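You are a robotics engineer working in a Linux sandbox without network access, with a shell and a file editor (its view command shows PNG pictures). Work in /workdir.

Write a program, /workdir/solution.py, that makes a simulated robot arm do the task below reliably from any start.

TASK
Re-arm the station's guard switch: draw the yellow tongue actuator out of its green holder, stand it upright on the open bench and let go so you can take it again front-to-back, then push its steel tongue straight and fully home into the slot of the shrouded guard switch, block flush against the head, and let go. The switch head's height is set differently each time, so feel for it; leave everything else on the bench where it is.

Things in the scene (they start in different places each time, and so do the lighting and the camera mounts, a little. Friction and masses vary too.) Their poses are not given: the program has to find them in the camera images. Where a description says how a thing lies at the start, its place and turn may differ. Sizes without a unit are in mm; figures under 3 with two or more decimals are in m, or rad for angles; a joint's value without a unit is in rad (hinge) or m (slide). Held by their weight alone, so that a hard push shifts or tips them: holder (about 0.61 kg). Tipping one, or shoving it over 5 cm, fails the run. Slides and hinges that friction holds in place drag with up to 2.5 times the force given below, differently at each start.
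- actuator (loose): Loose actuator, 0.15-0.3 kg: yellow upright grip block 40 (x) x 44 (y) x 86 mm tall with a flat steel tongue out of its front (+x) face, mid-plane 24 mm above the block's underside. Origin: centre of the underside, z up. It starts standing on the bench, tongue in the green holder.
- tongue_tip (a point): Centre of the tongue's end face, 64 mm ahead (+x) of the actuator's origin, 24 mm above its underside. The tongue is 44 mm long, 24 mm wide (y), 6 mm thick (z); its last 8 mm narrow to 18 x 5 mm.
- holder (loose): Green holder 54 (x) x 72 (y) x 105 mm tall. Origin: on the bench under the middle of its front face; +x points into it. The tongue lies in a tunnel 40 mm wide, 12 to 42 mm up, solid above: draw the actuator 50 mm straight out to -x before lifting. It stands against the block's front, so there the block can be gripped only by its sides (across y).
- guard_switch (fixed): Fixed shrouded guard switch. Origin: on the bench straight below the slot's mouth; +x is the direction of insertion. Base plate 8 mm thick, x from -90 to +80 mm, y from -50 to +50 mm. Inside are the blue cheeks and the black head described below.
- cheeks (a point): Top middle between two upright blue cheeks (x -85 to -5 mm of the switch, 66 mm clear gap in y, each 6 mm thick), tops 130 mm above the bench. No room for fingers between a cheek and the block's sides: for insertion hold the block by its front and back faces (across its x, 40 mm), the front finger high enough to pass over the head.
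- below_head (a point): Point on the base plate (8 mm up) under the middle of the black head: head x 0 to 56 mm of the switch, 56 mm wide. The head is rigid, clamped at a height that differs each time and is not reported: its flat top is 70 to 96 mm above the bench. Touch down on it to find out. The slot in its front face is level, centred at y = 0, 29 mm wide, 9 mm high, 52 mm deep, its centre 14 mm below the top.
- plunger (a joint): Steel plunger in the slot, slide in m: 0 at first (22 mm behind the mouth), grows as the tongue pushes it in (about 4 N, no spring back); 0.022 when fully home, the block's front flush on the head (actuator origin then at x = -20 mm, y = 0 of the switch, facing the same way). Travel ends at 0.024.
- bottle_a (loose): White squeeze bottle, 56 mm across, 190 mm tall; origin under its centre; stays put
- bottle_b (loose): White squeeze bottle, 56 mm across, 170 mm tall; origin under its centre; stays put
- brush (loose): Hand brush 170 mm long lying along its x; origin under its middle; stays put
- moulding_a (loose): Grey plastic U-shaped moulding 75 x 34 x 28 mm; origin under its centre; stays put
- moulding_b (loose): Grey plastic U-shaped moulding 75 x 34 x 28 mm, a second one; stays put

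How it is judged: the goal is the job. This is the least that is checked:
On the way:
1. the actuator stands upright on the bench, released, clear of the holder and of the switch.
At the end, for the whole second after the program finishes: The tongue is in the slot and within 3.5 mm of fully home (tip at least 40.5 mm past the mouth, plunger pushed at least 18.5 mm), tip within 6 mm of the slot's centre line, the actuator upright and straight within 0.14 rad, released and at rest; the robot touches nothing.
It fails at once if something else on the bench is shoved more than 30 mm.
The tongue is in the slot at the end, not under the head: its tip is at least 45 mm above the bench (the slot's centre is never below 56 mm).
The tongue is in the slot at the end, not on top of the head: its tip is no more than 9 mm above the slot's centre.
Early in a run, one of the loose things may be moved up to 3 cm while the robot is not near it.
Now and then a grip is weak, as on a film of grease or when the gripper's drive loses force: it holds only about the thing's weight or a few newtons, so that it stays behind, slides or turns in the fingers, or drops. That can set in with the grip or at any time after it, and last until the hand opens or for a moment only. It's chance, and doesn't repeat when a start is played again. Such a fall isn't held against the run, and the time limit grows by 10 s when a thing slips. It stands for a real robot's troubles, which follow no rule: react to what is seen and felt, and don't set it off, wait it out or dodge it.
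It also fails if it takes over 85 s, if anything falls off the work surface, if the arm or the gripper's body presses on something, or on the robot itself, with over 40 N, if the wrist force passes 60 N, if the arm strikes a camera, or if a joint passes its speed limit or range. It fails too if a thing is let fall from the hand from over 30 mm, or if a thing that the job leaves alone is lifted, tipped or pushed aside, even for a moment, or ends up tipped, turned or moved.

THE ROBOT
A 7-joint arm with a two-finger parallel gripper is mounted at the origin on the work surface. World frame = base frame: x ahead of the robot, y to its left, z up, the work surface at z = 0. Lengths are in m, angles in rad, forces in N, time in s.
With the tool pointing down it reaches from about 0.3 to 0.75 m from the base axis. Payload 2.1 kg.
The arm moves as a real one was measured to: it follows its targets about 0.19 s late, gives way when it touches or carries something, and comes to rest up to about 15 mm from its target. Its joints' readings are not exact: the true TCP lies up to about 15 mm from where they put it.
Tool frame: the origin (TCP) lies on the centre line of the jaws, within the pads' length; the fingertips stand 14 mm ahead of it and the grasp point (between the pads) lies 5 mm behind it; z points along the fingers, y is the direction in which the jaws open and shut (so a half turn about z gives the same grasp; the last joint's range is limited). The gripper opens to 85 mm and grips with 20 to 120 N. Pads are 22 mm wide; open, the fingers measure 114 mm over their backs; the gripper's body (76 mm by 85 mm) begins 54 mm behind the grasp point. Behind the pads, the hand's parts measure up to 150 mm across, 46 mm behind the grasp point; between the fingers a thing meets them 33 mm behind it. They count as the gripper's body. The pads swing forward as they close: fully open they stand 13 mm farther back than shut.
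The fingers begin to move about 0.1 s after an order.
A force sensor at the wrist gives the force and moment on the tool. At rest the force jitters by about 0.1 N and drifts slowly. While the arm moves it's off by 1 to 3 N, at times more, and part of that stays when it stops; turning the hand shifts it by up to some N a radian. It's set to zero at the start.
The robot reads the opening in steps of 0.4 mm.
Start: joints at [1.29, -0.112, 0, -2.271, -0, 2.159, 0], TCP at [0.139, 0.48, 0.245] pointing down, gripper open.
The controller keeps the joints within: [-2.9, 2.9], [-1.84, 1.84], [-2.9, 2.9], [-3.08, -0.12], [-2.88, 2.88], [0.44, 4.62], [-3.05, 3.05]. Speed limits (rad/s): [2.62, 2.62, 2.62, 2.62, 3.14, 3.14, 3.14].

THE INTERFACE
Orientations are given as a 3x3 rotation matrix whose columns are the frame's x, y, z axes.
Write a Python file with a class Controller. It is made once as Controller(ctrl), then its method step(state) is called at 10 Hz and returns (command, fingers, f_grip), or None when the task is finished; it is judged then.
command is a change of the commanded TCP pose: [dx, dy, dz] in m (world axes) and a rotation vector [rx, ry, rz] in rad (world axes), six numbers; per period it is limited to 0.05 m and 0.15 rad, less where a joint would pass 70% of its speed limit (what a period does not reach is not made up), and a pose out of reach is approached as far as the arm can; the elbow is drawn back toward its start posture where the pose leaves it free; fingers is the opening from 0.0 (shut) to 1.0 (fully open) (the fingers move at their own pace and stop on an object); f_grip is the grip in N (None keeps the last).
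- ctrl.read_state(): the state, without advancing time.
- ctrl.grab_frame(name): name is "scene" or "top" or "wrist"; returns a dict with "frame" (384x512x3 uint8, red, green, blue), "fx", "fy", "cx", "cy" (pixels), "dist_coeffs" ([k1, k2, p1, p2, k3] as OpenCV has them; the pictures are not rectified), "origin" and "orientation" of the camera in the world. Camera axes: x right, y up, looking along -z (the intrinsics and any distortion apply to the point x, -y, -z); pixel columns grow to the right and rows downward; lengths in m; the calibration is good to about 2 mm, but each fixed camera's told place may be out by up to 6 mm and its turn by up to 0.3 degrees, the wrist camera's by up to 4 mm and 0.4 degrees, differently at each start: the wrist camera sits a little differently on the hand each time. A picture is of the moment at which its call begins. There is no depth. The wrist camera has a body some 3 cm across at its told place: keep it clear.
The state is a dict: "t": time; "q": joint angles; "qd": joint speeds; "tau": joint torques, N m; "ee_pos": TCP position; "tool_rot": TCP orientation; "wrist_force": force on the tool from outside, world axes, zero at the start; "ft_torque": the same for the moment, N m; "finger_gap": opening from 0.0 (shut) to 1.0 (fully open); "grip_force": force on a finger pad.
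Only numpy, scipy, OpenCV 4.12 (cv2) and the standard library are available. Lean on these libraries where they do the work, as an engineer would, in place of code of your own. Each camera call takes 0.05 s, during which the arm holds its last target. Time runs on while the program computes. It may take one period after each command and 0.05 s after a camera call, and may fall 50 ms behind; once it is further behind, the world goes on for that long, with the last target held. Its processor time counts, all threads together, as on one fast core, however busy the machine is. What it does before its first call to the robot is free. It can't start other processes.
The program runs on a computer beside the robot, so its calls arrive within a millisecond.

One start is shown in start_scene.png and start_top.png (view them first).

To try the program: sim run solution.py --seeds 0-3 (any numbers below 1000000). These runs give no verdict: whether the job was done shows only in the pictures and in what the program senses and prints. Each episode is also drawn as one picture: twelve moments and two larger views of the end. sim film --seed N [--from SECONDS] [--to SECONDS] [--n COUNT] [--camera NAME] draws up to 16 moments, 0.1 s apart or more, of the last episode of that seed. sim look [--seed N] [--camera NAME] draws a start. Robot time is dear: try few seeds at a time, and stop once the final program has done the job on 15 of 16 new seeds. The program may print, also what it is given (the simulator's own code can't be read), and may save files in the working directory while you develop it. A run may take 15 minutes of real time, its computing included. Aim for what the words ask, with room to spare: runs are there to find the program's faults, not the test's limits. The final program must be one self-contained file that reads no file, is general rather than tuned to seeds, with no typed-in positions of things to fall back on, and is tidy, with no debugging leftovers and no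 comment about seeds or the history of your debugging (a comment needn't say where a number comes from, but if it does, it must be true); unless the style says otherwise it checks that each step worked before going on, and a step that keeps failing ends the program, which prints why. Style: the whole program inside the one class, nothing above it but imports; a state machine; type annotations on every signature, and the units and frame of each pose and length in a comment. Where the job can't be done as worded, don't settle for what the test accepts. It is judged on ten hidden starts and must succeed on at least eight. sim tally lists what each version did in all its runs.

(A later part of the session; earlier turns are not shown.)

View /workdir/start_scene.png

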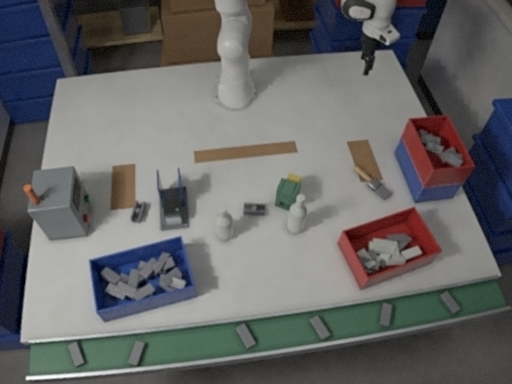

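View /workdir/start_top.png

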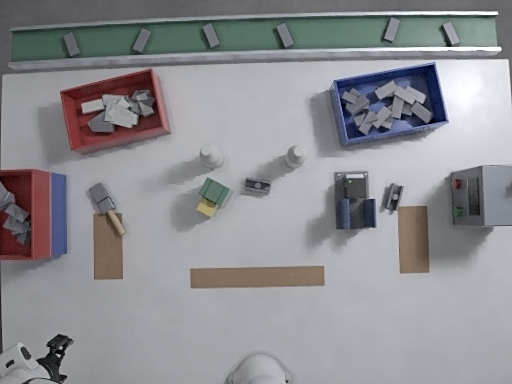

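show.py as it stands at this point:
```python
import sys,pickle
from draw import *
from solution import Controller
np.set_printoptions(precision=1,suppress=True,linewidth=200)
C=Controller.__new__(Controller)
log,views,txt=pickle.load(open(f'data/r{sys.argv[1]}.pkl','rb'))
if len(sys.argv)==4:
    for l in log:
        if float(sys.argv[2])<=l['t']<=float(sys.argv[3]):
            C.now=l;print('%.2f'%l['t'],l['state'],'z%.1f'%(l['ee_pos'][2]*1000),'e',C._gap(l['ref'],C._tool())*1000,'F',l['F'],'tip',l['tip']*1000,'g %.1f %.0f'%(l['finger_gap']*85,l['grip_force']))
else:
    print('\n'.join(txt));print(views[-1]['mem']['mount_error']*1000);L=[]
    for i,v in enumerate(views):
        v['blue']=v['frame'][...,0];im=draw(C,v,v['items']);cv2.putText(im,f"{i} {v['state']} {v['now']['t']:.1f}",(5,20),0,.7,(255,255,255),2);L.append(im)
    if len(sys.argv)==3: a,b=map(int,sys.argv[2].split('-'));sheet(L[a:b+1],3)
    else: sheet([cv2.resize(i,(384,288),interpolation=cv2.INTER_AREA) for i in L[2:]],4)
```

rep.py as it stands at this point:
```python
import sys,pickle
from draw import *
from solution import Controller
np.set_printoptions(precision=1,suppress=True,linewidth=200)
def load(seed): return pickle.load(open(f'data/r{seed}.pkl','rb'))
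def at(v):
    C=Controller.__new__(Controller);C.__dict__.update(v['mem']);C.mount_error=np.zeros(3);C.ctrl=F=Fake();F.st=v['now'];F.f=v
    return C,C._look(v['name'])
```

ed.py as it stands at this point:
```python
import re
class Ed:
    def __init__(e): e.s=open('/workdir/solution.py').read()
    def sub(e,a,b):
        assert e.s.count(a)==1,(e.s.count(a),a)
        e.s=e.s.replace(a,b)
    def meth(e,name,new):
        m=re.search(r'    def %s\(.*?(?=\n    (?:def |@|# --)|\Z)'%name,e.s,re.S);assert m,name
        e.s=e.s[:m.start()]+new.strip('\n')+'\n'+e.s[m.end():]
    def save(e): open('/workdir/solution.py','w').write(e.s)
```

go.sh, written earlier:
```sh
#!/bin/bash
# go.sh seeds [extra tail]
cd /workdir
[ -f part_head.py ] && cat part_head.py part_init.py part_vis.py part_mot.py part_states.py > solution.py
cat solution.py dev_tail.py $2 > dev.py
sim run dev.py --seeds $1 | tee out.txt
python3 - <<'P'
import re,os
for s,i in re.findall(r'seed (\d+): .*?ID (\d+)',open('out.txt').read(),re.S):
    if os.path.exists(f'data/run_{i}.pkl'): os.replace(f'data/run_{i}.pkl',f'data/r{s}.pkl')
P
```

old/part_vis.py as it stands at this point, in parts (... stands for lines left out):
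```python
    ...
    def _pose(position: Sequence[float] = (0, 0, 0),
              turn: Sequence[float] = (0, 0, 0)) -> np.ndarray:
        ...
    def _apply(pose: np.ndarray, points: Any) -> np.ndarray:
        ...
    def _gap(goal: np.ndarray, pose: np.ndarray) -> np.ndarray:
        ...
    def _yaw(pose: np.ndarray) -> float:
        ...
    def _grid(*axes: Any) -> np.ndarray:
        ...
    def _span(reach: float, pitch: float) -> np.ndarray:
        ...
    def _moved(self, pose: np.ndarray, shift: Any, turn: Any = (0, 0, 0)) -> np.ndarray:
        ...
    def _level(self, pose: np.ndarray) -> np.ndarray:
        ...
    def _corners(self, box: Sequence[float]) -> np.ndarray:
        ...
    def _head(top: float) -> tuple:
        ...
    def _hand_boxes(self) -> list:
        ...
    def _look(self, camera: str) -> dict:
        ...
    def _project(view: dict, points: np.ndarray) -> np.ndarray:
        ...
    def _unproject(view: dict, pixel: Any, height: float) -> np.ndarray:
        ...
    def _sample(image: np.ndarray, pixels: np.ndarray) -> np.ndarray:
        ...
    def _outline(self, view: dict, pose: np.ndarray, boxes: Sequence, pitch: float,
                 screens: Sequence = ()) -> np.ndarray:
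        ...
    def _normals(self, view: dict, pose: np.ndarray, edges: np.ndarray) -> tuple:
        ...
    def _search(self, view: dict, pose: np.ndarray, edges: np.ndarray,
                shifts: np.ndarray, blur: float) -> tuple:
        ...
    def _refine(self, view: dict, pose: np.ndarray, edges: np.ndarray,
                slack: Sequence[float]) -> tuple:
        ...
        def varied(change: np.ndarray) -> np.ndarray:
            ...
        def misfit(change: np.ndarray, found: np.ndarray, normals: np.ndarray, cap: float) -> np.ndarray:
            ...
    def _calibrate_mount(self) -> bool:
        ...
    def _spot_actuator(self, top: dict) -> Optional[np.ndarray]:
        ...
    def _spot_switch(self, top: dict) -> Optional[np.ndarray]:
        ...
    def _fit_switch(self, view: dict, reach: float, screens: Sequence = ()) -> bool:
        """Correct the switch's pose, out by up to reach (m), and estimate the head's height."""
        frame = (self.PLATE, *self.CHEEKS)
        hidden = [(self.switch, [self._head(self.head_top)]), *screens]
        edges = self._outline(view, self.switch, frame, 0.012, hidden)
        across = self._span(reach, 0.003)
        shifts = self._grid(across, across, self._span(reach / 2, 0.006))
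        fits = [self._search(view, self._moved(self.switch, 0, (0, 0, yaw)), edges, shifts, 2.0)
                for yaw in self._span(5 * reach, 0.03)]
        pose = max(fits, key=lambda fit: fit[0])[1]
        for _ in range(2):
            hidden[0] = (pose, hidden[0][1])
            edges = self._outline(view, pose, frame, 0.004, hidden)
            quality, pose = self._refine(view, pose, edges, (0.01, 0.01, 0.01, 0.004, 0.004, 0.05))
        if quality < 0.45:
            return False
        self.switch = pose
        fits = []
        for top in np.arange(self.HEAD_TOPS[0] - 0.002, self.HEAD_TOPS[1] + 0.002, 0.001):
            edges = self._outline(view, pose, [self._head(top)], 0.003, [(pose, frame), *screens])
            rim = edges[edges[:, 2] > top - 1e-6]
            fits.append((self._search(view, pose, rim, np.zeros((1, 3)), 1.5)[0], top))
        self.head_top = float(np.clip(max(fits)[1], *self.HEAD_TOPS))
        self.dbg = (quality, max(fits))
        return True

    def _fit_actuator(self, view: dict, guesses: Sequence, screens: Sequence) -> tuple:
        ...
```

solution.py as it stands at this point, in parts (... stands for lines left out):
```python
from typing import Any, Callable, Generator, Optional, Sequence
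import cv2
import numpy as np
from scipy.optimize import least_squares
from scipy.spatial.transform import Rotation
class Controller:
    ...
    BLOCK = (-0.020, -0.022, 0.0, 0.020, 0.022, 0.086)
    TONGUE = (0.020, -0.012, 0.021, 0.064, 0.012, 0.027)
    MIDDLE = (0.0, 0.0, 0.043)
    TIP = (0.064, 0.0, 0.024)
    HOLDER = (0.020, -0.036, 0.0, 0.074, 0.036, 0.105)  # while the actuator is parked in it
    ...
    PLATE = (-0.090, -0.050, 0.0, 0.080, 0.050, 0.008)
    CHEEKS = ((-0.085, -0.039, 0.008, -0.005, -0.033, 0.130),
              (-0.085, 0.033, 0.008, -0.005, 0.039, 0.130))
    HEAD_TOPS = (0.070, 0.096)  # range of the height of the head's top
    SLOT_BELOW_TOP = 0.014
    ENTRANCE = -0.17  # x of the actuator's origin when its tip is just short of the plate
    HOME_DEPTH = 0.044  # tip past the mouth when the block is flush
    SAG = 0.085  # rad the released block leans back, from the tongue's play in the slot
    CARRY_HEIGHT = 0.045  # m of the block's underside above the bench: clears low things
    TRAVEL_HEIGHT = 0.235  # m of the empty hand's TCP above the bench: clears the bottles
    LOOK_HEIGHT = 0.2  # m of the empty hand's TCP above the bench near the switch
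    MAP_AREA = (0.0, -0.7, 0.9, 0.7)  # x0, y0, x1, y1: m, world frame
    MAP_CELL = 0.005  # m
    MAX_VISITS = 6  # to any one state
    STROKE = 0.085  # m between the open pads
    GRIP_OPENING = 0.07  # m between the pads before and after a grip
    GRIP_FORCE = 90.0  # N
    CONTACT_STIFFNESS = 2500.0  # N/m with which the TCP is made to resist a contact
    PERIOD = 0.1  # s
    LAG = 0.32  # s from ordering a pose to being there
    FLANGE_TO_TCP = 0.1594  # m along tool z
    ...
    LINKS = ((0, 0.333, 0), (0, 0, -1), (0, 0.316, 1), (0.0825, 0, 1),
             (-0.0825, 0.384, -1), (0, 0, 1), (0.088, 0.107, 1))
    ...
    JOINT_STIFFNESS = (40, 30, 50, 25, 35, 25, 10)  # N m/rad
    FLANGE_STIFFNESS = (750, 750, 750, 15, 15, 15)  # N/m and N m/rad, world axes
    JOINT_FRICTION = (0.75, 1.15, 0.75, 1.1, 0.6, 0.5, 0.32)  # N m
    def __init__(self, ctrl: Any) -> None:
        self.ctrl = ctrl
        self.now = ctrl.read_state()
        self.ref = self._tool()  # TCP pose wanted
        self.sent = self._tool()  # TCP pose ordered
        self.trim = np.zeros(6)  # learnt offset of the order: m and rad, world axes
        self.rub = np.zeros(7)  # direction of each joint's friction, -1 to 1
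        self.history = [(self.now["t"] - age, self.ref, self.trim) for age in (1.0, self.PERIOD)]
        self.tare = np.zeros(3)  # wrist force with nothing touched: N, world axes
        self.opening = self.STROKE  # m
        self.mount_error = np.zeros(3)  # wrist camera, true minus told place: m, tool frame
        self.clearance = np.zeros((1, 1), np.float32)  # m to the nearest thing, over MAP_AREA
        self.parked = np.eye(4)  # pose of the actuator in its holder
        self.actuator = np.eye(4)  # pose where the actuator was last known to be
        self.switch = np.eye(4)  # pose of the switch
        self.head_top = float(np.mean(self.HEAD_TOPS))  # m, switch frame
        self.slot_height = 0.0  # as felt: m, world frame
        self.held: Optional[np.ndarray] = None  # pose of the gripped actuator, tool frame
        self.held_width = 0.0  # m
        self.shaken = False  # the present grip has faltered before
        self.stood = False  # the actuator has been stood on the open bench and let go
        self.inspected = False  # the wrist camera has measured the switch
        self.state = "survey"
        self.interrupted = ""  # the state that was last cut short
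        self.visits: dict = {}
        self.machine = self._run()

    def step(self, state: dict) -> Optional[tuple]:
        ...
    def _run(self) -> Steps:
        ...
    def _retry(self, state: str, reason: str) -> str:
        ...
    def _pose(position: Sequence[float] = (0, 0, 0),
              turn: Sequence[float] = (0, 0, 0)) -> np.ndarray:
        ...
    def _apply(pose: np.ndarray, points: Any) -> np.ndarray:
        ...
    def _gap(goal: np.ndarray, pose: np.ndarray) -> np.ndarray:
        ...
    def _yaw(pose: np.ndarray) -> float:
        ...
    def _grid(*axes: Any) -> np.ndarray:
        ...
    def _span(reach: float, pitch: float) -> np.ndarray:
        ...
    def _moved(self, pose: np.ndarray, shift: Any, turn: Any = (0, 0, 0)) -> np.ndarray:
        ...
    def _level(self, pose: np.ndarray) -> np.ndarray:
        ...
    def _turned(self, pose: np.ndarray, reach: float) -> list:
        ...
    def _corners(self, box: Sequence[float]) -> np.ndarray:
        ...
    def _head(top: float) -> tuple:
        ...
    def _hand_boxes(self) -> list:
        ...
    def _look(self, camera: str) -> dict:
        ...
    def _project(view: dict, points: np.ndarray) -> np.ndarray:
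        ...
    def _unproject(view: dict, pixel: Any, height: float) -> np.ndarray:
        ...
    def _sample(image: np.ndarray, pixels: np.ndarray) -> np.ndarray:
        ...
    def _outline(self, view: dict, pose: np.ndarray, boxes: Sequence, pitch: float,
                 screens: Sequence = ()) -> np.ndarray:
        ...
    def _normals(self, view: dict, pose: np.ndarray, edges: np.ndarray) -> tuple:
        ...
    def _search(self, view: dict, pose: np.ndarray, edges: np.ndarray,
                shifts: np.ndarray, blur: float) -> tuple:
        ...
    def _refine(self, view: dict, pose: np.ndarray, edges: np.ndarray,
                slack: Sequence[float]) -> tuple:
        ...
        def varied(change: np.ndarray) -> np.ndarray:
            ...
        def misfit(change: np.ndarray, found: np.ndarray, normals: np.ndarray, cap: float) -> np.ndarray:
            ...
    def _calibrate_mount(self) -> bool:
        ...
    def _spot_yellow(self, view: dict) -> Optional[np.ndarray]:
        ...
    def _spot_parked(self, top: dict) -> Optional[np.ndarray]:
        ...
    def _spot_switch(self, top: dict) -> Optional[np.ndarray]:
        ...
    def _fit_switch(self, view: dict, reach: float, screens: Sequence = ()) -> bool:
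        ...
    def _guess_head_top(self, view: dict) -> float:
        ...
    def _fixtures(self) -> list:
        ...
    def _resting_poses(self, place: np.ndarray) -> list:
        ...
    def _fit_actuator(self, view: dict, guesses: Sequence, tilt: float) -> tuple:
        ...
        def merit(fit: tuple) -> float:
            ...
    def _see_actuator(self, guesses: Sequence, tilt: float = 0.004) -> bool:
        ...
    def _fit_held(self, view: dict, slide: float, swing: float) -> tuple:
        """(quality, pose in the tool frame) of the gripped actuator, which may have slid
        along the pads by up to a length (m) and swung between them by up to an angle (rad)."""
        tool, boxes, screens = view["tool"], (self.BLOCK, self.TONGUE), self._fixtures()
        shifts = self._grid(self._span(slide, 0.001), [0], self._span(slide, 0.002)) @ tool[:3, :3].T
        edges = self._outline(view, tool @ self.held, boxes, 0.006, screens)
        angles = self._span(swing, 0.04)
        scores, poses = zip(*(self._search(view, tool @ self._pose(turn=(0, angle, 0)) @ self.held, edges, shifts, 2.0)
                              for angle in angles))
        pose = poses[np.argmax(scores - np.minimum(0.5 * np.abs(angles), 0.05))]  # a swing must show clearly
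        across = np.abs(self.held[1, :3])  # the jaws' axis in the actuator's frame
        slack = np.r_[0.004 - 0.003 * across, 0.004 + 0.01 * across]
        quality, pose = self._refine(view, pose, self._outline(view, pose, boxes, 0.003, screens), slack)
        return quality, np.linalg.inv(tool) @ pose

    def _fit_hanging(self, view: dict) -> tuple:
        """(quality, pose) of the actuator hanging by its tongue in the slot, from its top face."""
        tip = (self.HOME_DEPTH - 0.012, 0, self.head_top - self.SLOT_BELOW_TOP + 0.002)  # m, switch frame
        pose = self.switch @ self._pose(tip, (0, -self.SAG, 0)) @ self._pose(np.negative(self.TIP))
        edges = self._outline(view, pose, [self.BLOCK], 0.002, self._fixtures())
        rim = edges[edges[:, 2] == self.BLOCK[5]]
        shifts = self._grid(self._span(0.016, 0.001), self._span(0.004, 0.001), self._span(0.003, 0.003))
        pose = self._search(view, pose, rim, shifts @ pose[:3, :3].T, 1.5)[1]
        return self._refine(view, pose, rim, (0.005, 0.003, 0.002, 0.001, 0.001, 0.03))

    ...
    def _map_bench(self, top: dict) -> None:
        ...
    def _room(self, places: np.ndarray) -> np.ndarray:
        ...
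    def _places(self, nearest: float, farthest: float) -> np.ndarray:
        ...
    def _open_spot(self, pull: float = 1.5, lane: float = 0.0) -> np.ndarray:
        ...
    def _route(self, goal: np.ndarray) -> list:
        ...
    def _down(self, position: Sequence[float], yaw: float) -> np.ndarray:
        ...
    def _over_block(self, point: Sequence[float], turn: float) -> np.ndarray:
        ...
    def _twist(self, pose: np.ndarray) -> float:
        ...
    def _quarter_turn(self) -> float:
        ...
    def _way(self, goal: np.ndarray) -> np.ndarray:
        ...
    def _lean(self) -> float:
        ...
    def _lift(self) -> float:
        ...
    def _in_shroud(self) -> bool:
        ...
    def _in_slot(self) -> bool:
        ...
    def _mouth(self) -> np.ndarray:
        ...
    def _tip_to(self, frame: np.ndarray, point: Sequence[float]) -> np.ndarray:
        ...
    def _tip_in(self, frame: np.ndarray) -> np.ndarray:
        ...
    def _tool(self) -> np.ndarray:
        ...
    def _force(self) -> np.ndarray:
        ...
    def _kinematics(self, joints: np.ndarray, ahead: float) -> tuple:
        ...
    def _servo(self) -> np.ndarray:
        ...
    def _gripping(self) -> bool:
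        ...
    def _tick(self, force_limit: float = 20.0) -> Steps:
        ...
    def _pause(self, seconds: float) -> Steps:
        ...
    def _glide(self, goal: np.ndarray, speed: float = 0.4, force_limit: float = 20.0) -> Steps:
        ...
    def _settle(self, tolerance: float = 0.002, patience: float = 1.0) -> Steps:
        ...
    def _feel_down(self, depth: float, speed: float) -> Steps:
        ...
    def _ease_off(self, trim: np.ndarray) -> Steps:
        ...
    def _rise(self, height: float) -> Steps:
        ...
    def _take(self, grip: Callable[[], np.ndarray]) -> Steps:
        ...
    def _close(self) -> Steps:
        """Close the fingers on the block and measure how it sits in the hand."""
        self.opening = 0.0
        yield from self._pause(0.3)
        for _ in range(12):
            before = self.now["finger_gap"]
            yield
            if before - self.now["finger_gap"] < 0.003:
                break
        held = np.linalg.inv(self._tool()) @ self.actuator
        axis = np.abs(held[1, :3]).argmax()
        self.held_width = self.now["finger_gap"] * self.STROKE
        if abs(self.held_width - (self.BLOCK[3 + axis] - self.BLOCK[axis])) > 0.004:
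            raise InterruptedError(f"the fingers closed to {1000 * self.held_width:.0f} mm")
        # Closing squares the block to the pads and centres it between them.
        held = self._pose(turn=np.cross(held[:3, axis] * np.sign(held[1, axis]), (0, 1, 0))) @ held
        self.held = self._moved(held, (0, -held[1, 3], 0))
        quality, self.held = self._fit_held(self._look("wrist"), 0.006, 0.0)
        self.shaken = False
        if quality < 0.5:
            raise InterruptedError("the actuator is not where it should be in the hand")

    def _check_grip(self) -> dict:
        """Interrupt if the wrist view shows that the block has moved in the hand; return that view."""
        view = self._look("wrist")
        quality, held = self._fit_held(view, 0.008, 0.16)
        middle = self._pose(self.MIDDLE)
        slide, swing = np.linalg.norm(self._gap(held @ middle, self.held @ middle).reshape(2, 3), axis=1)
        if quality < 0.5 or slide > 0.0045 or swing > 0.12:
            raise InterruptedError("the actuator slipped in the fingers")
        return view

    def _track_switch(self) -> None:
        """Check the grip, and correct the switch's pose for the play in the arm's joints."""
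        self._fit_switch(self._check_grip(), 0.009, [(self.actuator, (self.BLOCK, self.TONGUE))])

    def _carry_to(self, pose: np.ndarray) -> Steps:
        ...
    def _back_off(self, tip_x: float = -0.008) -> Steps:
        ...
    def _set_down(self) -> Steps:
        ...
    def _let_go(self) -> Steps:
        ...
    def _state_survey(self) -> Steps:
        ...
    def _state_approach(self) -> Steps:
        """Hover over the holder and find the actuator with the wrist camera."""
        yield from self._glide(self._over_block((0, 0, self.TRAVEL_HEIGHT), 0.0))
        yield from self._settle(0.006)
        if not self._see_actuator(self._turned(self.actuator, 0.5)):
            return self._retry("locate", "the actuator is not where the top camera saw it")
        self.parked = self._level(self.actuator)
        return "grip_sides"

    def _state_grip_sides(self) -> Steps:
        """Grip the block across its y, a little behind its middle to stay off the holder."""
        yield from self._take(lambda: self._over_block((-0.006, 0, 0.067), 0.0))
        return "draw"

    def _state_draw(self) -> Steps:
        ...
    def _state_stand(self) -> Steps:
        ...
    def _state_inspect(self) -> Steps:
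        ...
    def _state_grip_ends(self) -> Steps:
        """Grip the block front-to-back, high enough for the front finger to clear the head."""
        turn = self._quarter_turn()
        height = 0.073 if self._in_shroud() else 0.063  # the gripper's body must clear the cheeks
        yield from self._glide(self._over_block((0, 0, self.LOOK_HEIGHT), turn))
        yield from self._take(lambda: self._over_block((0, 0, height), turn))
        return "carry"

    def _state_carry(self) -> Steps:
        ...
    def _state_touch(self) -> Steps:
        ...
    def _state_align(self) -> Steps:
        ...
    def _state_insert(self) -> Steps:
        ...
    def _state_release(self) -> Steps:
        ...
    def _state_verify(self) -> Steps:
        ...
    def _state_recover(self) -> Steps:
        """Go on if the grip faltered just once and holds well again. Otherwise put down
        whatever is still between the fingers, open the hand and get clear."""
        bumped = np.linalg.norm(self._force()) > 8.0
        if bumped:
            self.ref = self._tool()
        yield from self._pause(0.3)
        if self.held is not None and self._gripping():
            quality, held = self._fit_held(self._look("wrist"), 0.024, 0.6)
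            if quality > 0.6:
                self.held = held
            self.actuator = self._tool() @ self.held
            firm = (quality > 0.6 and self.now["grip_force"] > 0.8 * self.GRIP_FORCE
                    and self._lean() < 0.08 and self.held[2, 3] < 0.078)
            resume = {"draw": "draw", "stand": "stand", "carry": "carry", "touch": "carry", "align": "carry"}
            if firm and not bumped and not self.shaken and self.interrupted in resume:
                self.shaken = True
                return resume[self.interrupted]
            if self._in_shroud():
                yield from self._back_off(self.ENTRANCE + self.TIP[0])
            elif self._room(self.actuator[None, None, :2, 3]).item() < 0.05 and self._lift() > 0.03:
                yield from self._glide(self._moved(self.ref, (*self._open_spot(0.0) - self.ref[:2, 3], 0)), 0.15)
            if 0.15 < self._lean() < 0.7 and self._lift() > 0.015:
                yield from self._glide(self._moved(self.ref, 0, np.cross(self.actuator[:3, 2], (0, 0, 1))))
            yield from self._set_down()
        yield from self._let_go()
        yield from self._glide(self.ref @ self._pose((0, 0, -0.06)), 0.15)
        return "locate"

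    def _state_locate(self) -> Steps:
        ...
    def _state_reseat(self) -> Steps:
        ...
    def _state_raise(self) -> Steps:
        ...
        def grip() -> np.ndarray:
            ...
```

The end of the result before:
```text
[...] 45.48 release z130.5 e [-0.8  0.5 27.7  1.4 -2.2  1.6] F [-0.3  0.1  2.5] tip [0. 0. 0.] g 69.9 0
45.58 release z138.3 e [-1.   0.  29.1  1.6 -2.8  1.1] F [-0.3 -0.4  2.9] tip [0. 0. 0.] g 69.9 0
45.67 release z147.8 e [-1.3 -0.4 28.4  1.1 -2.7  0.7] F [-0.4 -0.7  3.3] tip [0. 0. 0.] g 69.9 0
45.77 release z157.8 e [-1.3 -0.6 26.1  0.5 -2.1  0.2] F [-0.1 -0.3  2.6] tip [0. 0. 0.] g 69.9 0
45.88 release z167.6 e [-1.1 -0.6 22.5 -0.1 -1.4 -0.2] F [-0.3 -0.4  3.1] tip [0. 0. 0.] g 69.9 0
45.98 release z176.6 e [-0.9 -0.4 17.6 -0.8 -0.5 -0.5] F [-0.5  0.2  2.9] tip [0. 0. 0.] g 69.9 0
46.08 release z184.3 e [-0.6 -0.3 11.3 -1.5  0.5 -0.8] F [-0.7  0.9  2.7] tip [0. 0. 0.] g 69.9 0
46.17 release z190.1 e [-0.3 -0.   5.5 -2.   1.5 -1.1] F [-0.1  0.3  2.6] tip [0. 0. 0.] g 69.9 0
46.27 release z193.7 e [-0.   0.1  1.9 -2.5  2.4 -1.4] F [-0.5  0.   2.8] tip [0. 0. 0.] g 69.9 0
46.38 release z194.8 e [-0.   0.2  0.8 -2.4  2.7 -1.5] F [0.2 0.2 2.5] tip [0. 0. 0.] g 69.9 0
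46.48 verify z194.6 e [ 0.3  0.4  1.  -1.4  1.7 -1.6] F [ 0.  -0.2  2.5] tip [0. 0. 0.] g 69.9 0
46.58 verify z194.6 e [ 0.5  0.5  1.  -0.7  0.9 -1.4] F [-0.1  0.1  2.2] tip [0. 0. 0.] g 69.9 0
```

```bash
cd /workdir; for s in 4 6; do python3 show.py $s | grep -E 'held|==|head|act' | sed -n '14,44p'; done; python3 - <<'E'
from rep import *
L=[]
for s,I in((4,(10,12,15,16,17,18)),(6,(10,11,12,13,17,18))):
    for i in I:
        v=load(s)[1][i];C,w=at(v);im=draw(C,w,v['items'][:1],2)[320:,380:890].copy();cv2.putText(im,f'{s} {i} {v["state"]}',(5,20),0,.7,(255,255,255),2);L.append(cv2.resize(im,None,fx=.75,fy=.75,interpolation=cv2.INTER_AREA))
sheet(L,4)
E
```

View /workdir/m.png

```text
20.2 == grip_ends
22.7 act 9 0.9 [ 436.1 -152.2   -0.6  -12.   -20.5 -195.2] d [  0.8  -2.2  -1.5 -14.1 -17.4   7.2]
24.6 held 10 0.79 [ 0.  -1.2 64.2] [-0.7 -1.2  0.8  3.  -1.3 -3.5]
24.6 == carry
25.8 held 11 0.76 [ 0.1 -1.4 64.3] [ 0.1 -0.2  0.1  1.8  0.2 -1.4]
26.9 held 12 0.71 [ 0.1 -1.5 63.9] [ 0.1 -0.3 -0.3  3.9  3.1  0.1]
26.9 == touch
28.8 held 13 0.79 [ 0.3 -1.4 65.2] [ 0.2 -0.2  0.9  3.5  0.5 -0.1]
30.4 held 14 0.68 [ 0.1 -1.4 64.4] [ 0.1 -0.2  0.2  2.2 -1.9 -2. ]
32.5 held 15 0.75 [-0.4 -1.2 64.1] [-0.4 -0.  -0.1  3.1 -5.   1.6]
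32.5 head_top 75.07
32.5 == align
35.1 held 16 0.8 [ 0.  -1.6 64.1] [ 0.  -0.4 -0.1  5.8  1.1 -0.7]
36.2 held 17 0.62 [-13.9  -0.6  62.1] [ -13.9    0.5   -2.1    2.4 -138.5    0.8]
36.2 == recover
36.6 held 18 0.6 [-12.9  -1.1  62.1] [ -13.     0.1   -2.1    1.1 -129.6   -0.9]
42.5 == locate
44.0 act 20 0.95 [ 483.3 -196.7   -2.   -15.7  -24.9 -265.3] d [  -3.1  -14.5   -3.6 -124.2   43.4    2.6]
44.0 == grip_ends
46.3 act 21 0.88 [ 482.5 -195.3   -0.    -8.2  -19.3 -260.9] d [  1.2  -0.2   2.  -10.6 -18.    4.2]
48.1 held 22 0.81 [ 0.3 -1.3 65. ] [-0.5 -1.3  1.2  4.4  5.4 -3.2]
48.1 == carry
49.4 held 23 0.82 [ 0.4 -1.4 65.4] [ 0.2 -0.1  0.4  0.3 -0.3 -0.1]
50.2 held 24 0.68 [ 0.1 -1.4 64. ] [-0.2 -0.1 -0.9  2.9  0.7  0.3]
50.2 == touch
51.8 held 25 0.73 [ 0.3 -1.3 65.1] [ 0.  -0.   0.1  1.9  0.4  1.2]
53.9 held 26 0.75 [ 0.  -1.5 64.7] [ -0.3  -0.2  -0.3   2.2 -11.   -0.8]
57.6 held 27 0.71 [-0.  -1.5 64.2] [-0.3 -0.2 -0.8  2.9 -3.6 -0.8]
57.6 head_top 75.27
57.6 == align
60.1 held 28 0.78 [ 0.2 -1.5 64.5] [-0.1 -0.2 -0.5  4.7 -3.9  2.2]
19.3 == grip_ends
21.9 act 9 0.83 [ 420.8 -151.2   -2.     5.2   -9.9  -98.2] d [  0.5  -1.4  -4.1   3.8 -10.    3. ]
23.8 held 10 0.87 [-1.8 -0.3 59.4] [-1.2 -0.3 -3.8 -0.  12.  -7.4]
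23.8 == carry
25.0 held 11 0.72 [-1.1 -1.4 61.2] [ 0.7 -1.1  1.8  6.2 -1.9  0.4]
26.6 held 12 0.67 [-0.4 -1.7 63.7] [ 1.4 -1.5  4.4  6.1 -0.6  1. ]
26.6 == recover
26.9 held 13 0.64 [-0.6 -1.7 63.2] [ 1.2 -1.5  3.8  8.2 -0.1  2. ]
26.9 == carry
27.5 held 14 0.62 [-0.5 -2.  63.6] [ 0.1 -0.3  0.4  2.8 -0.9 -0.2]
28.0 held 15 0.64 [-0.5 -2.  63.7] [ 0.1 -0.3  0.6  2.8 -1.3 -0.5]
28.0 == touch
29.5 held 16 0.7 [ 0.2 -1.8 60.6] [ 0.8 -0.1 -2.5  4.6 12.8  5.4]
31.2 held 17 0.9 [-2.1 -0.7 59.2] [-1.4  1.1 -4.  -2.5 -3.5 -3.2]
33.3 held 18 0.89 [-2.1 -0.7 59.2] [-1.5  1.1 -3.9 -1.4 -3.4 -2.8]
33.3 head_top 86.81
33.3 == align
35.9 held 19 0.77 [-1.2 -1.9 60.6] [-0.6 -0.2 -2.5  5.5  8.4  2.6]
36.8 held 20 0.79 [-2.1 -1.2 58.9] [-1.5  0.6 -4.3  3.2  6.2  2.1]
36.8 == recover
37.1 held 21 0.79 [-2.3 -1.3 59.1] [-1.7  0.4 -4.   3.4  3.7  1.2]
43.4 == locate
44.8 act 23 0.96 [ 491.3  -84.9    0.4  -23.8  -22.6 -160.5] d [  0.4  -3.2  -2.3 -11.3   4.2  16.2]
44.8 == grip_ends
47.1 act 24 0.83 [ 489.8  -82.7    0.5   -3.9  -11.7 -175.3] d [  0.3  -0.    0.1  -4.8 -11.3 -15.1]
48.8 held 25 0.92 [-0.3 -0.2 61.8] [-0.7 -0.2 -2.  -1.2  0.5 -7.2]
48.8 == carry
50.1 held 26 0.69 [ 0.  -0.7 62. ] [ 0.3 -0.5  0.2  4.3  0.7 -0.7]
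50.9 held 27 0.66 [ 0.6 -1.7 64.4] [ 0.9 -1.5  2.6  7.8 -5.   0.8]
50.9 == touch
52.9 held 28 0.76 [ 0.7 -1.4 63.8] [ 1.  -1.2  2.   7.  -0.5  3.5]
```

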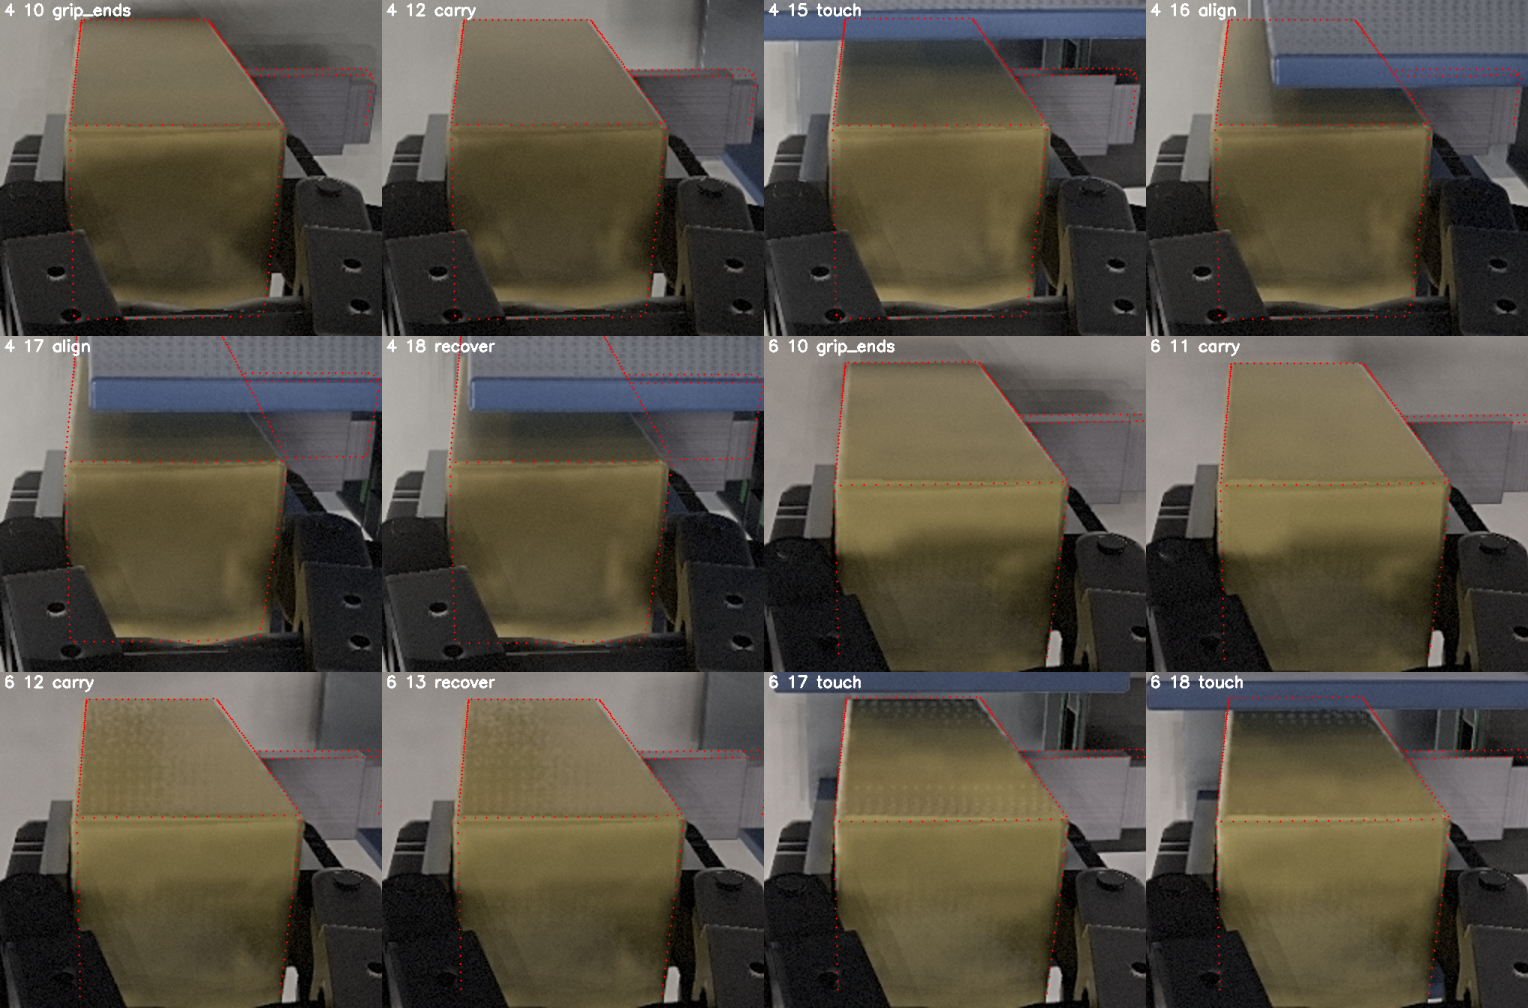

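```bash
cd /workdir; python3 - <<'E'
from ed import *
e=Ed()
e.sub("np.r_[0.004 - 0.003 * across, 0.004 + 0.01 * across]","np.r_[np.where(across, 1e-5, 0.004), np.where(across, 0.01, 1e-4)]")
e.sub("across = np.abs(self.held[1, :3])  #","across = np.abs(self.held[1, :3]) > 0.9  #")
e.sub('''        quality, held = self._fit_held(view, 0.008, 0.16)
''','''        # In the shroud a cheek hides the lower edge, from which a swing is told.
        quality, held = self._fit_held(view, 0.008, 0.0 if self._in_shroud() else 0.16)
''')
e.save()
E
cat > rep2.py <<'E'
from rep import *
for s in map(int,sys.argv[1:]):
    out=[];ref=None
    for i,v in enumerate(load(s)[1]):
        if v['name']!='wrist' or v['mem']['held'] is None:continue
        C,w=at(v)
        if v['state'] in('grip_sides','grip_ends','reseat','raise'):
            q,ref=C._fit_held(w,.006,0);out.append('\n  REF %.2f %s'%(q,(C._gap(ref,C.held)*1000)[[0,2,4]]))
        elif v['state']!='recover':
            C.held=ref;q,h=C._fit_held(w,.008,0 if C._in_shroud() else .16);m=C._pose(C.MIDDLE);g=C._gap(h@m,ref@m)*1000;out.append('%d:%.2f/%.1f,%.1f/%.0f'%(i,q,g[0],g[2],g[4]))
    print(s,*out)
E
python3 rep2.py 0 1 2 3 4 5 6
```

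```text
0 
  REF 0.89 [ -0.7  -2.7 -11.8] 5:0.82/0.3,0.4/0 6:0.83/0.2,0.4/0 7:0.84/-0.4,0.5/23 
  REF 0.90 [-1.7 -4.  -5.1] 11:0.92/0.1,0.1/-2 12:0.88/0.1,0.2/-2 13:0.81/0.1,-0.0/-1 14:0.85/-0.6,0.1/-15 15:0.82/-1.0,0.2/12 16:0.90/-0.8,0.3/10 17:0.83/-2.5,-0.2/2 
  REF 0.90 [-1.5 -0.7  1.6] 23:0.87/0.7,7.9/2 
  REF 0.81 [-1.4 -0.9  7.7] 30:0.82/-0.2,-0.7/0 31:0.76/-0.0,-1.4/11 32:0.82/-0.9,-1.5/-5 33:0.91/-0.8,-1.6/6 34:0.78/-0.9,-2.1/23
1 
  REF 0.89 [ 0.7 -0.7  0.3] 
  REF 0.78 [-0.9 -5.3 -3.2] 10:0.77/-0.0,-0.2/-0 11:0.69/-0.0,-0.3/1 12:0.83/0.5,0.0/-9 
  REF 0.78 [-1.1 -1.2  0.7] 
  REF 0.82 [-0.5 -3.4 15.9] 24:0.77/-0.0,2.2/-18 25:0.81/-0.1,2.0/-17 26:0.88/-0.5,0.9/-17 27:0.86/-0.9,0.3/-19 28:0.92/0.2,-0.7/11 29:0.91/0.4,-0.3/11 30:0.74/-0.5,-0.5/8 
  REF 0.84 [ 1.6  1.7 10.4] 36:0.55/3.1,3.3/16 37:0.61/2.6,2.7/10 38:0.78/1.0,1.0/8 39:0.64/1.0,1.0/10 40:0.72/0.9,0.9/9 
  REF 0.81 [ 1.   1.5 11.7]
2 
  REF 0.81 [-0.4 -3.1 -1. ] 5:0.82/0.1,0.5/-1 6:0.80/0.0,0.2/1 7:0.78/0.1,0.9/4 
  REF 0.86 [-1.3 -4.  -6.8] 14:0.90/0.2,1.0/-5 15:0.86/0.4,0.9/-4 16:0.80/0.2,0.5/-2 17:0.68/0.2,-1.0/12 18:0.85/-0.4,0.7/-16 19:0.90/0.4,1.0/-3 20:0.71/-1.2,1.0/5
3 
  REF 0.81 [-0.2 -2.2 -1.8] 5:0.83/-0.0,-0.3/1 6:0.85/0.2,0.3/0 7:0.88/-0.1,-0.7/4 
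  REF 0.87 [-0.5 -3.5  8.7] 11:0.86/0.3,0.9/-2 12:0.86/0.2,0.5/1 13:0.83/0.2,0.3/1 14:0.79/0.0,0.7/-3 15:0.83/-0.1,0.3/-5 16:0.79/-0.1,0.5/-5 17:0.80/-0.2,0.0/-4
4 
  REF 0.84 [-0.2 -0.   3. ] 5:0.86/0.2,-0.1/-1 6:0.87/0.1,-0.1/-2 7:0.82/0.2,-0.4/-1 
  REF 0.69 [-1.6 -1.1  1.4] 11:0.66/-0.2,-3.2/-5 12:0.64/0.1,-0.9/4 13:0.66/0.1,-1.0/4 14:0.79/-0.4,-2.8/-11 15:0.76/-0.1,-1.1/-5 16:0.56/2.4,6.1/-10 17:0.84/-0.0,1.0/-16 
  REF 0.73 [-1.5 -1.4  7.3] 23:0.69/-0.3,-2.9/-4 24:0.71/0.5,0.9/2 25:0.70/-0.1,-2.2/-5 26:0.89/-0.4,-2.5/-9 27:0.81/-0.5,-2.4/-1 28:0.57/4.4,8.5/2 29:0.76/-0.4,0.6/-17
5 
  REF 0.74 [ 0.6 -2.9  5.5] 5:0.83/1.5,4.2/-8 6:0.89/1.4,3.9/-7 7:0.86/0.5,1.9/-6 
  REF 0.69 [-1.7 -4.6 15.9] 11:0.82/0.2,2.0/-1 12:0.80/0.2,2.2/-11 13:0.77/0.0,1.8/-12 14:0.70/-0.1,1.8/-16 15:0.67/-0.3,1.6/-18 16:0.58/-1.1,0.9/-26 17:0.73/-0.2,1.9/-16
6 
  REF 0.92 [-0.8 -4.7 -3.9] 5:0.90/0.1,0.1/-1 6:0.89/0.3,0.5/-2 7:0.86/0.0,0.1/1 
  REF 0.88 [-1.4 -4.3 11.2] 11:0.73/0.1,-0.2/3 12:0.79/0.4,1.2/9 14:0.79/0.5,1.6/9 15:0.79/0.6,1.7/8 16:0.78/0.1,-0.6/4 17:0.84/-0.2,0.2/-7 18:0.81/0.1,1.7/1 19:0.76/-0.3,-0.7/14 20:0.77/-0.9,-0.8/4 
  REF 0.93 [-1.  -2.9  1.8] 26:0.82/0.1,-0.2/2 27:0.79/0.2,0.2/2 28:0.80/0.1,0.0/3 29:0.90/-0.2,0.4/-8 30:0.80/0.8,-0.4/18 31:0.68/0.1,-0.1/17 32:0.72/-0.9,-0.4/3
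```

```bash
cd /workdir; cat > rep3.py <<'E'
from rep import *
def prof(C,w,held,e,mode):
    px,n=C._normals(w,w['tool']@held,e);P=px[:,None]+C._span(6,1)[:,None]*n[:,None]
    if mode==0:
        g=C._sample(w['grain'],P);nx,ny=n.T;p=np.maximum(g[...,0]*(nx*nx-ny*ny)[:,None]+g[...,1]*(2*nx*ny)[:,None],0)
    else:
        p=np.linalg.norm(np.diff(C._sample(w['tones'],P),axis=1),axis=2)
    p=p-p.mean(1,keepdims=True);return p/(np.linalg.norm(p,axis=1,keepdims=True)+(.2,.02)[mode])
def cmp(C,w0,w,held,mode):
    e0=C._outline(w0,w0['tool']@held,(C.BLOCK,C.TONGUE),.002,C._fixtures());e=C._outline(w,w['tool']@held,(C.BLOCK,C.TONGUE),.002,C._fixtures())
    e=e[(e[:,None]==e0).all(2).any(1)];a=prof(C,w0,held,e,mode)
    G=C._grid(C._span(.004,.0005),[0],np.arange(-.004,.0141,.001));s=np.array([(a*prof(C,w,C._moved(held,g),e,mode)).sum(1).mean() for g in G])
    return s[np.abs(G).sum(1).argmin()],s.max(),G[s.argmax()]*1000
for s in map(int,sys.argv[1:]):
    out=[]
    for i,v in enumerate(load(s)[1]):
        if v['name']!='wrist' or v['mem']['held'] is None:continue
        C,w=at(v)
        if v['state'] in('grip_sides','grip_ends','reseat','raise'):
            q,h=C._fit_held(w,.006,0);out.append('\n  REF')
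            if v['state']=='grip_ends' and last=='grip_ends':
                z,b,g=cmp(C,w0,w,ref,1);out.append('(other grip %s: %.2f %.2f %s)'%((h-ref)[:3,3]*1000,z,b,g))
            ref=h;w0=w;last=v['state']
        elif v['state']!='recover':
            z,b,g=cmp(C,w0,w,ref,1);out.append('%d:%.2f/%.2f/%.1f,%.0f'%(i,z,b,g[0],g[2]))
    print(s,*out)
E
OMP_NUM_THREADS=1 python3 rep3.py 0 1 2 3 4 5 6
```

```text
0 
  REF 5:0.63/0.63/0.0,0 6:0.57/0.57/0.0,0 7:0.44/0.44/0.0,0 
  REF 11:0.59/0.59/0.0,0 12:0.53/0.53/0.0,0 13:0.50/0.50/0.0,0 14:0.49/0.49/0.0,0 15:0.52/0.52/0.0,0 16:0.50/0.50/0.0,0 17:0.52/0.52/0.0,0 
  REF (other grip [ 1.7  0.  11.9]: 0.38 0.49 [ 2.5  0.  11. ]) 23:0.29/0.53/0.5,8 
  REF (other grip [-0.3 -0.  -0.5]: 0.47 0.56 [-1.5  0.  -2. ]) 30:0.60/0.60/0.0,0 31:0.59/0.59/0.0,0 32:0.51/0.51/0.0,0 33:0.53/0.53/0.0,0 34:0.48/0.48/0.0,0
1 
  REF 
  REF 10:0.64/0.64/0.0,0 11:0.58/0.58/0.0,0 12:0.52/0.52/0.0,0 
  REF 
  REF (other grip [ 0.6 -0.  -2.1]: 0.51 0.51 [0. 0. 0.]) 24:0.54/0.54/0.0,0 25:0.52/0.52/0.0,0 26:0.49/0.49/0.0,0 27:0.53/0.53/0.0,0 28:0.63/0.63/0.0,0 29:0.59/0.59/0.0,0 30:0.51/0.51/0.0,0 
  REF 36:0.54/0.55/0.5,1 37:0.54/0.55/0.5,1 38:0.70/0.70/0.0,0 39:0.64/0.64/0.0,0 40:0.66/0.66/0.0,0 
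  REF
2 
  REF 5:0.66/0.66/0.0,0 6:0.63/0.63/0.0,0 7:0.52/0.52/0.0,0 
  REF 14:0.63/0.63/0.0,0 15:0.59/0.59/0.0,0 16:0.55/0.55/0.0,0 17:0.49/0.49/0.0,0 18:0.52/0.52/0.0,0 19:0.62/0.62/0.0,0 20:0.65/0.65/0.0,0
3 
  REF 5:0.64/0.64/0.0,0 6:0.63/0.63/0.0,0 7:0.60/0.60/0.0,0 
  REF 11:0.55/0.55/0.0,0 12:0.57/0.57/0.0,0 13:0.58/0.58/0.0,0 14:0.53/0.53/0.0,0 15:0.55/0.55/0.0,0 16:0.51/0.51/0.0,0 17:0.54/0.54/0.0,0
4 
  REF 5:0.59/0.59/0.0,0 6:0.57/0.57/0.0,0 7:0.49/0.49/0.0,0 
  REF 11:0.54/0.54/0.0,0 12:0.49/0.49/0.0,0 13:0.49/0.49/0.0,0 14:0.49/0.49/0.0,0 15:0.48/0.48/0.0,0 16:0.54/0.54/0.0,0 17:0.51/0.51/0.0,0 
  REF (other grip [ 0.2 -0.   0.1]: 0.56 0.56 [0. 0. 0.]) 23:0.53/0.53/0.0,0 24:0.49/0.49/0.0,0 25:0.50/0.50/0.0,0 26:0.51/0.51/0.0,0 27:0.47/0.47/0.0,0 28:0.53/0.53/0.0,0 29:0.49/0.49/0.0,0
5 
  REF 5:0.62/0.62/0.0,0 6:0.63/0.63/0.0,0 7:0.52/0.52/0.0,0 
  REF 11:0.58/0.58/0.0,0 12:0.50/0.50/0.0,0 13:0.50/0.50/0.0,0 14:0.58/0.58/0.0,0 15:0.55/0.55/0.0,0 16:0.58/0.58/0.0,0 17:0.58/0.58/0.0,0
6 
  REF 5:0.61/0.61/0.0,0 6:0.59/0.59/0.0,0 7:0.60/0.60/0.0,0 
  REF 11:0.53/0.53/0.0,0 12:0.50/0.50/0.0,0 14:0.50/0.50/0.0,0 15:0.49/0.49/0.0,0 16:0.52/0.52/0.0,0 17:0.51/0.51/0.0,0 18:0.52/0.52/0.0,0 19:0.50/0.50/0.0,0 20:0.49/0.49/0.0,0 
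  REF (other grip [ 1.6 -0.   2. ]: 0.19 0.54 [1.5 0.  2. ]) 26:0.53/0.53/0.0,0 27:0.52/0.52/0.0,0 28:0.52/0.52/0.0,0 29:0.52/0.52/0.0,0 30:0.54/0.54/0.0,0 31:0.52/0.52/0.0,0 32:0.55/0.55/0.0,0
```

```bash
cd /workdir; python3 - <<'E'
from ed import *
e=Ed()
e.sub("        self.shaken = False  #","        self.held_view: dict = {}  # wrist view in which `held` was measured\n        self.shaken = False  #")
e.sub('''    def _fit_hanging(''','''    def _has_slipped(self, view: dict) -> bool:
        """Whether the held actuator's edges have moved since `held_view`. Matching their
        profiles between two pictures is far steadier than comparing two fitted poses."""
        then, edges = (self._outline(v, v["tool"] @ self.held, (self.BLOCK, self.TONGUE), 0.003, self._fixtures())
                       for v in (self.held_view, view))
        edges = edges[(edges[:, None] == then).all(2).any(1)]

        def profiles(picture: dict, held: np.ndarray) -> np.ndarray:
            pixels, normals = self._normals(picture, picture["tool"] @ held, edges)
            tones = self._sample(picture["tones"], pixels[:, None] + self._span(6, 1)[:, None] * normals[:, None])
            slope = np.linalg.norm(np.diff(tones, axis=1), axis=2)
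            slope -= slope.mean(1, keepdims=True)
            return slope / (np.linalg.norm(slope, axis=1, keepdims=True) + 0.02)

        # Slides along the tool's x and z (m), and swings about its y (rad).
        moves = np.vstack([self._grid(self._span(0.004, 0.001), 0.006 + self._span(0.01, 0.002), [0]),
                           self._grid(self._span(0.001, 0.001), [0], self._span(0.4, 0.04))])
        before = profiles(self.held_view, self.held)
        matches = [np.sum(before * profiles(view, self._pose((x, 0, z), (0, swing, 0)) @ self.held)) / len(edges)
                   for x, z, swing in moves]
        x, z, swing = moves[np.argmax(matches)]
        return bool(max(matches) < 0.3 or np.hypot(x, z) > 0.0015 or abs(swing) > 0.05)

    def _fit_hanging(''')
e.meth('_check_grip','''
    def _check_grip(self) -> dict:
        """Interrupt if the wrist view shows that the block has moved in the hand; return that view."""
        view = self._look("wrist")
        if self._has_slipped(view):
            raise InterruptedError("the actuator slipped in the fingers")
        return view
''')
e.sub('''        quality, self.held = self._fit_held(self._look("wrist"), 0.006, 0.0)
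''','''        self.held_view = self._look("wrist")
        quality, self.held = self._fit_held(self.held_view, 0.006, 0.0)
''')
e.sub('''            quality, held = self._fit_held(self._look("wrist"), 0.024, 0.6)
            if quality > 0.6:''','''            self.held_view = self._look("wrist")
            quality, held = self._fit_held(self.held_view, 0.024, 0.0 if self._in_shroud() else 0.6)
            if quality > 0.5:''')
e.sub("firm = (quality > 0.6","firm = (quality > 0.5")
e.sub('''        if quality < 0.5:
            raise InterruptedError("the actuator is not where''','''        if quality < 0.45:
            raise InterruptedError("the actuator is not where''')
e.sub("0.073 if self._in_shroud() else 0.063","0.075 if self._in_shroud() else 0.065")
e.save()
E
cat > topple.py <<'E'

_Dev=Controller
class Controller(_Dev):
    def _state_stand(s):
        r=yield from super()._state_stand()
        a=s._level(s.actuator);d=np.array(DIR,float)
        if d[1]: d[1]=-np.sign(a[1,3])*d[1]
        s.opening=0
        yield from s._glide(a@s._down(-d*.05+(0,0,.13),0))
        yield from s._glide(a@s._down(-d*.05+(0,0,.088),0))
        yield from s._glide(a@s._down(d*PUSH+(0,0,.092),0),.06)
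        yield from s._pause(.5)
        s.opening=.07;s.actuator=a
        return 'locate'
E
t(){ (cat topple.py; echo "DIR=$2;PUSH=$3") > tt.py; ./go.sh $1 tt.py; }; t 4 "(0,1,0)" .02; t 7 "(-1,0,0)" .02; for s in 4 7; do python3 show.py $s | sed -n '12,45p'; done
```

```text
seed 4: ran (51.08 s, 1.23 s of it while the program computed)
  peaks (forces smoothed over 0.04 s; joint_speed as a share of its limit): {'wrist_N': 21.23, 'joint_speed': 0.35}
  printed:
    ID 37957
    Done: the tip is seen 42.0 mm past the mouth.
    FINAL [ 42.   -1.1   4.1   0.4 -85.   -7.7]
    WEAK []
seed 4 drawn, picture: /workdir/pics/film_29_4.png
1 run
seed 7: ran (60.25 s, 2.0 s of it while the program computed)
  peaks (forces smoothed over 0.04 s; joint_speed as a share of its limit): {'wrist_N': 20.94, 'joint_speed': 0.38}
  printed:
    ID 95359
    Done: the tip is seen 41.5 mm past the mouth.
    FINAL [ 41.5  -1.    2.6  -0.3 -85.    9.5]
    WEAK []
seed 7 drawn, picture: /workdir/pics/film_30_7.png
1 run
26.1 sw 10 True 0.91 [ 644.8 -239.4   76.4  -14.7  -16.6 -288.7] 83.0 
26.1 head_top 79.0
26.1 == grip_ends
28.7 act 11 0.96 [ 444.1 -107.    -0.8   -7.6  -19.8 -176.5] d [  2.4  -2.9  -1.3  -9.4 -19.   12.9]
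30.6 held 12 0.7 [-0.8 -0.  62.6] [-1.7 -0.  -2.5 -0.   6.1  0. ]
30.6 == carry
33.4 == touch
35.2 sw 15 True 0.91 [ 644.4 -241.2   80.4  -17.   -20.3 -285.3] 79.0 [-47.7   0.9  96.8]
36.9 sw 16 True 0.9 [ 645.5 -239.    76.8  -18.   -13.4 -283.9] 79.0 [ 15.2  -3.6 100.8]
38.7 head_top 78.19
38.7 == align
41.3 sw 18 True 0.86 [ 645.1 -239.2   77.1  -15.8  -21.5 -274.4] 78.19 [-11.8   1.1  -0.2]
42.1 sw 19 True 0.87 [ 644.9 -238.7   78.9  -19.9  -31.4 -275.2] 78.19 [-4.1 -0.5  0. ]
42.1 == insert
46.6 == release
49.6 == verify
49.7 sw 20 True 0.91 [ 645.5 -237.4   76.7  -15.9  -23.6 -277.8] 78.19 
49.7 hang 0.99
[-0.2 -0.7 -1.6]
24.1 act 10 0.98 [337.8  41.9   8.1 -57.6 424.4 195.2] d [-1.2 -1.4 -0.7 -6.   1.   9.2]
25.9 held 11 0.94 [-13.2  -0.   71. ] [ 0.4 -0.  -0.  -0.  -2.6 -0. ]
29.9 == locate
32.1 act 13 0.93 [368.6  47.9  -1.1   1.  -22.4 186.3] d [  0.7  -1.1  -2.3   3.4 -23.2 -26. ]
32.1 == inspect
35.0 sw 14 True 0.96 [523.6 216.2  75.    3.  -16.7 166.4] 83.0 
35.0 head_top 85.0
35.0 == grip_ends
37.5 act 15 0.88 [367.1  46.9   0.6   4.2 -17.5 189.8] d [  0.4  -0.7   1.7   5.8 -17.    3.4]
39.5 held 16 0.9 [ 0.1 -0.  64.2] [ 0.  -0.  -0.9 -0.   2.   0. ]
39.5 == carry
43.1 == touch
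45.0 sw 19 True 0.93 [524.  214.   74.2   3.4 -16.5 174.6] 85.0 [-48.1   3.3 101.8]
46.6 sw 20 True 0.96 [523.5 216.8  73.    1.6 -18.7 170.1] 85.0 [ 15.5  -1.9 100.5]
47.8 head_top 85.68
47.8 == align
50.4 sw 22 True 0.97 [523.3 215.6  73.9   3.3 -19.  170.6] 85.68 [-11.8   0.3  -0.6]
51.2 sw 23 True 0.95 [523.3 216.   74.3   3.3 -19.  171.1] 85.68 [-4.2 -0.6  0.1]
51.2 == insert
55.8 == release
58.8 == verify
58.9 sw 24 True 0.91 [523.4 217.5  75.1   3.  -16.6 167.4] 85.68 
58.9 hang 0.95
[-1.  -1.9  2.6]
```

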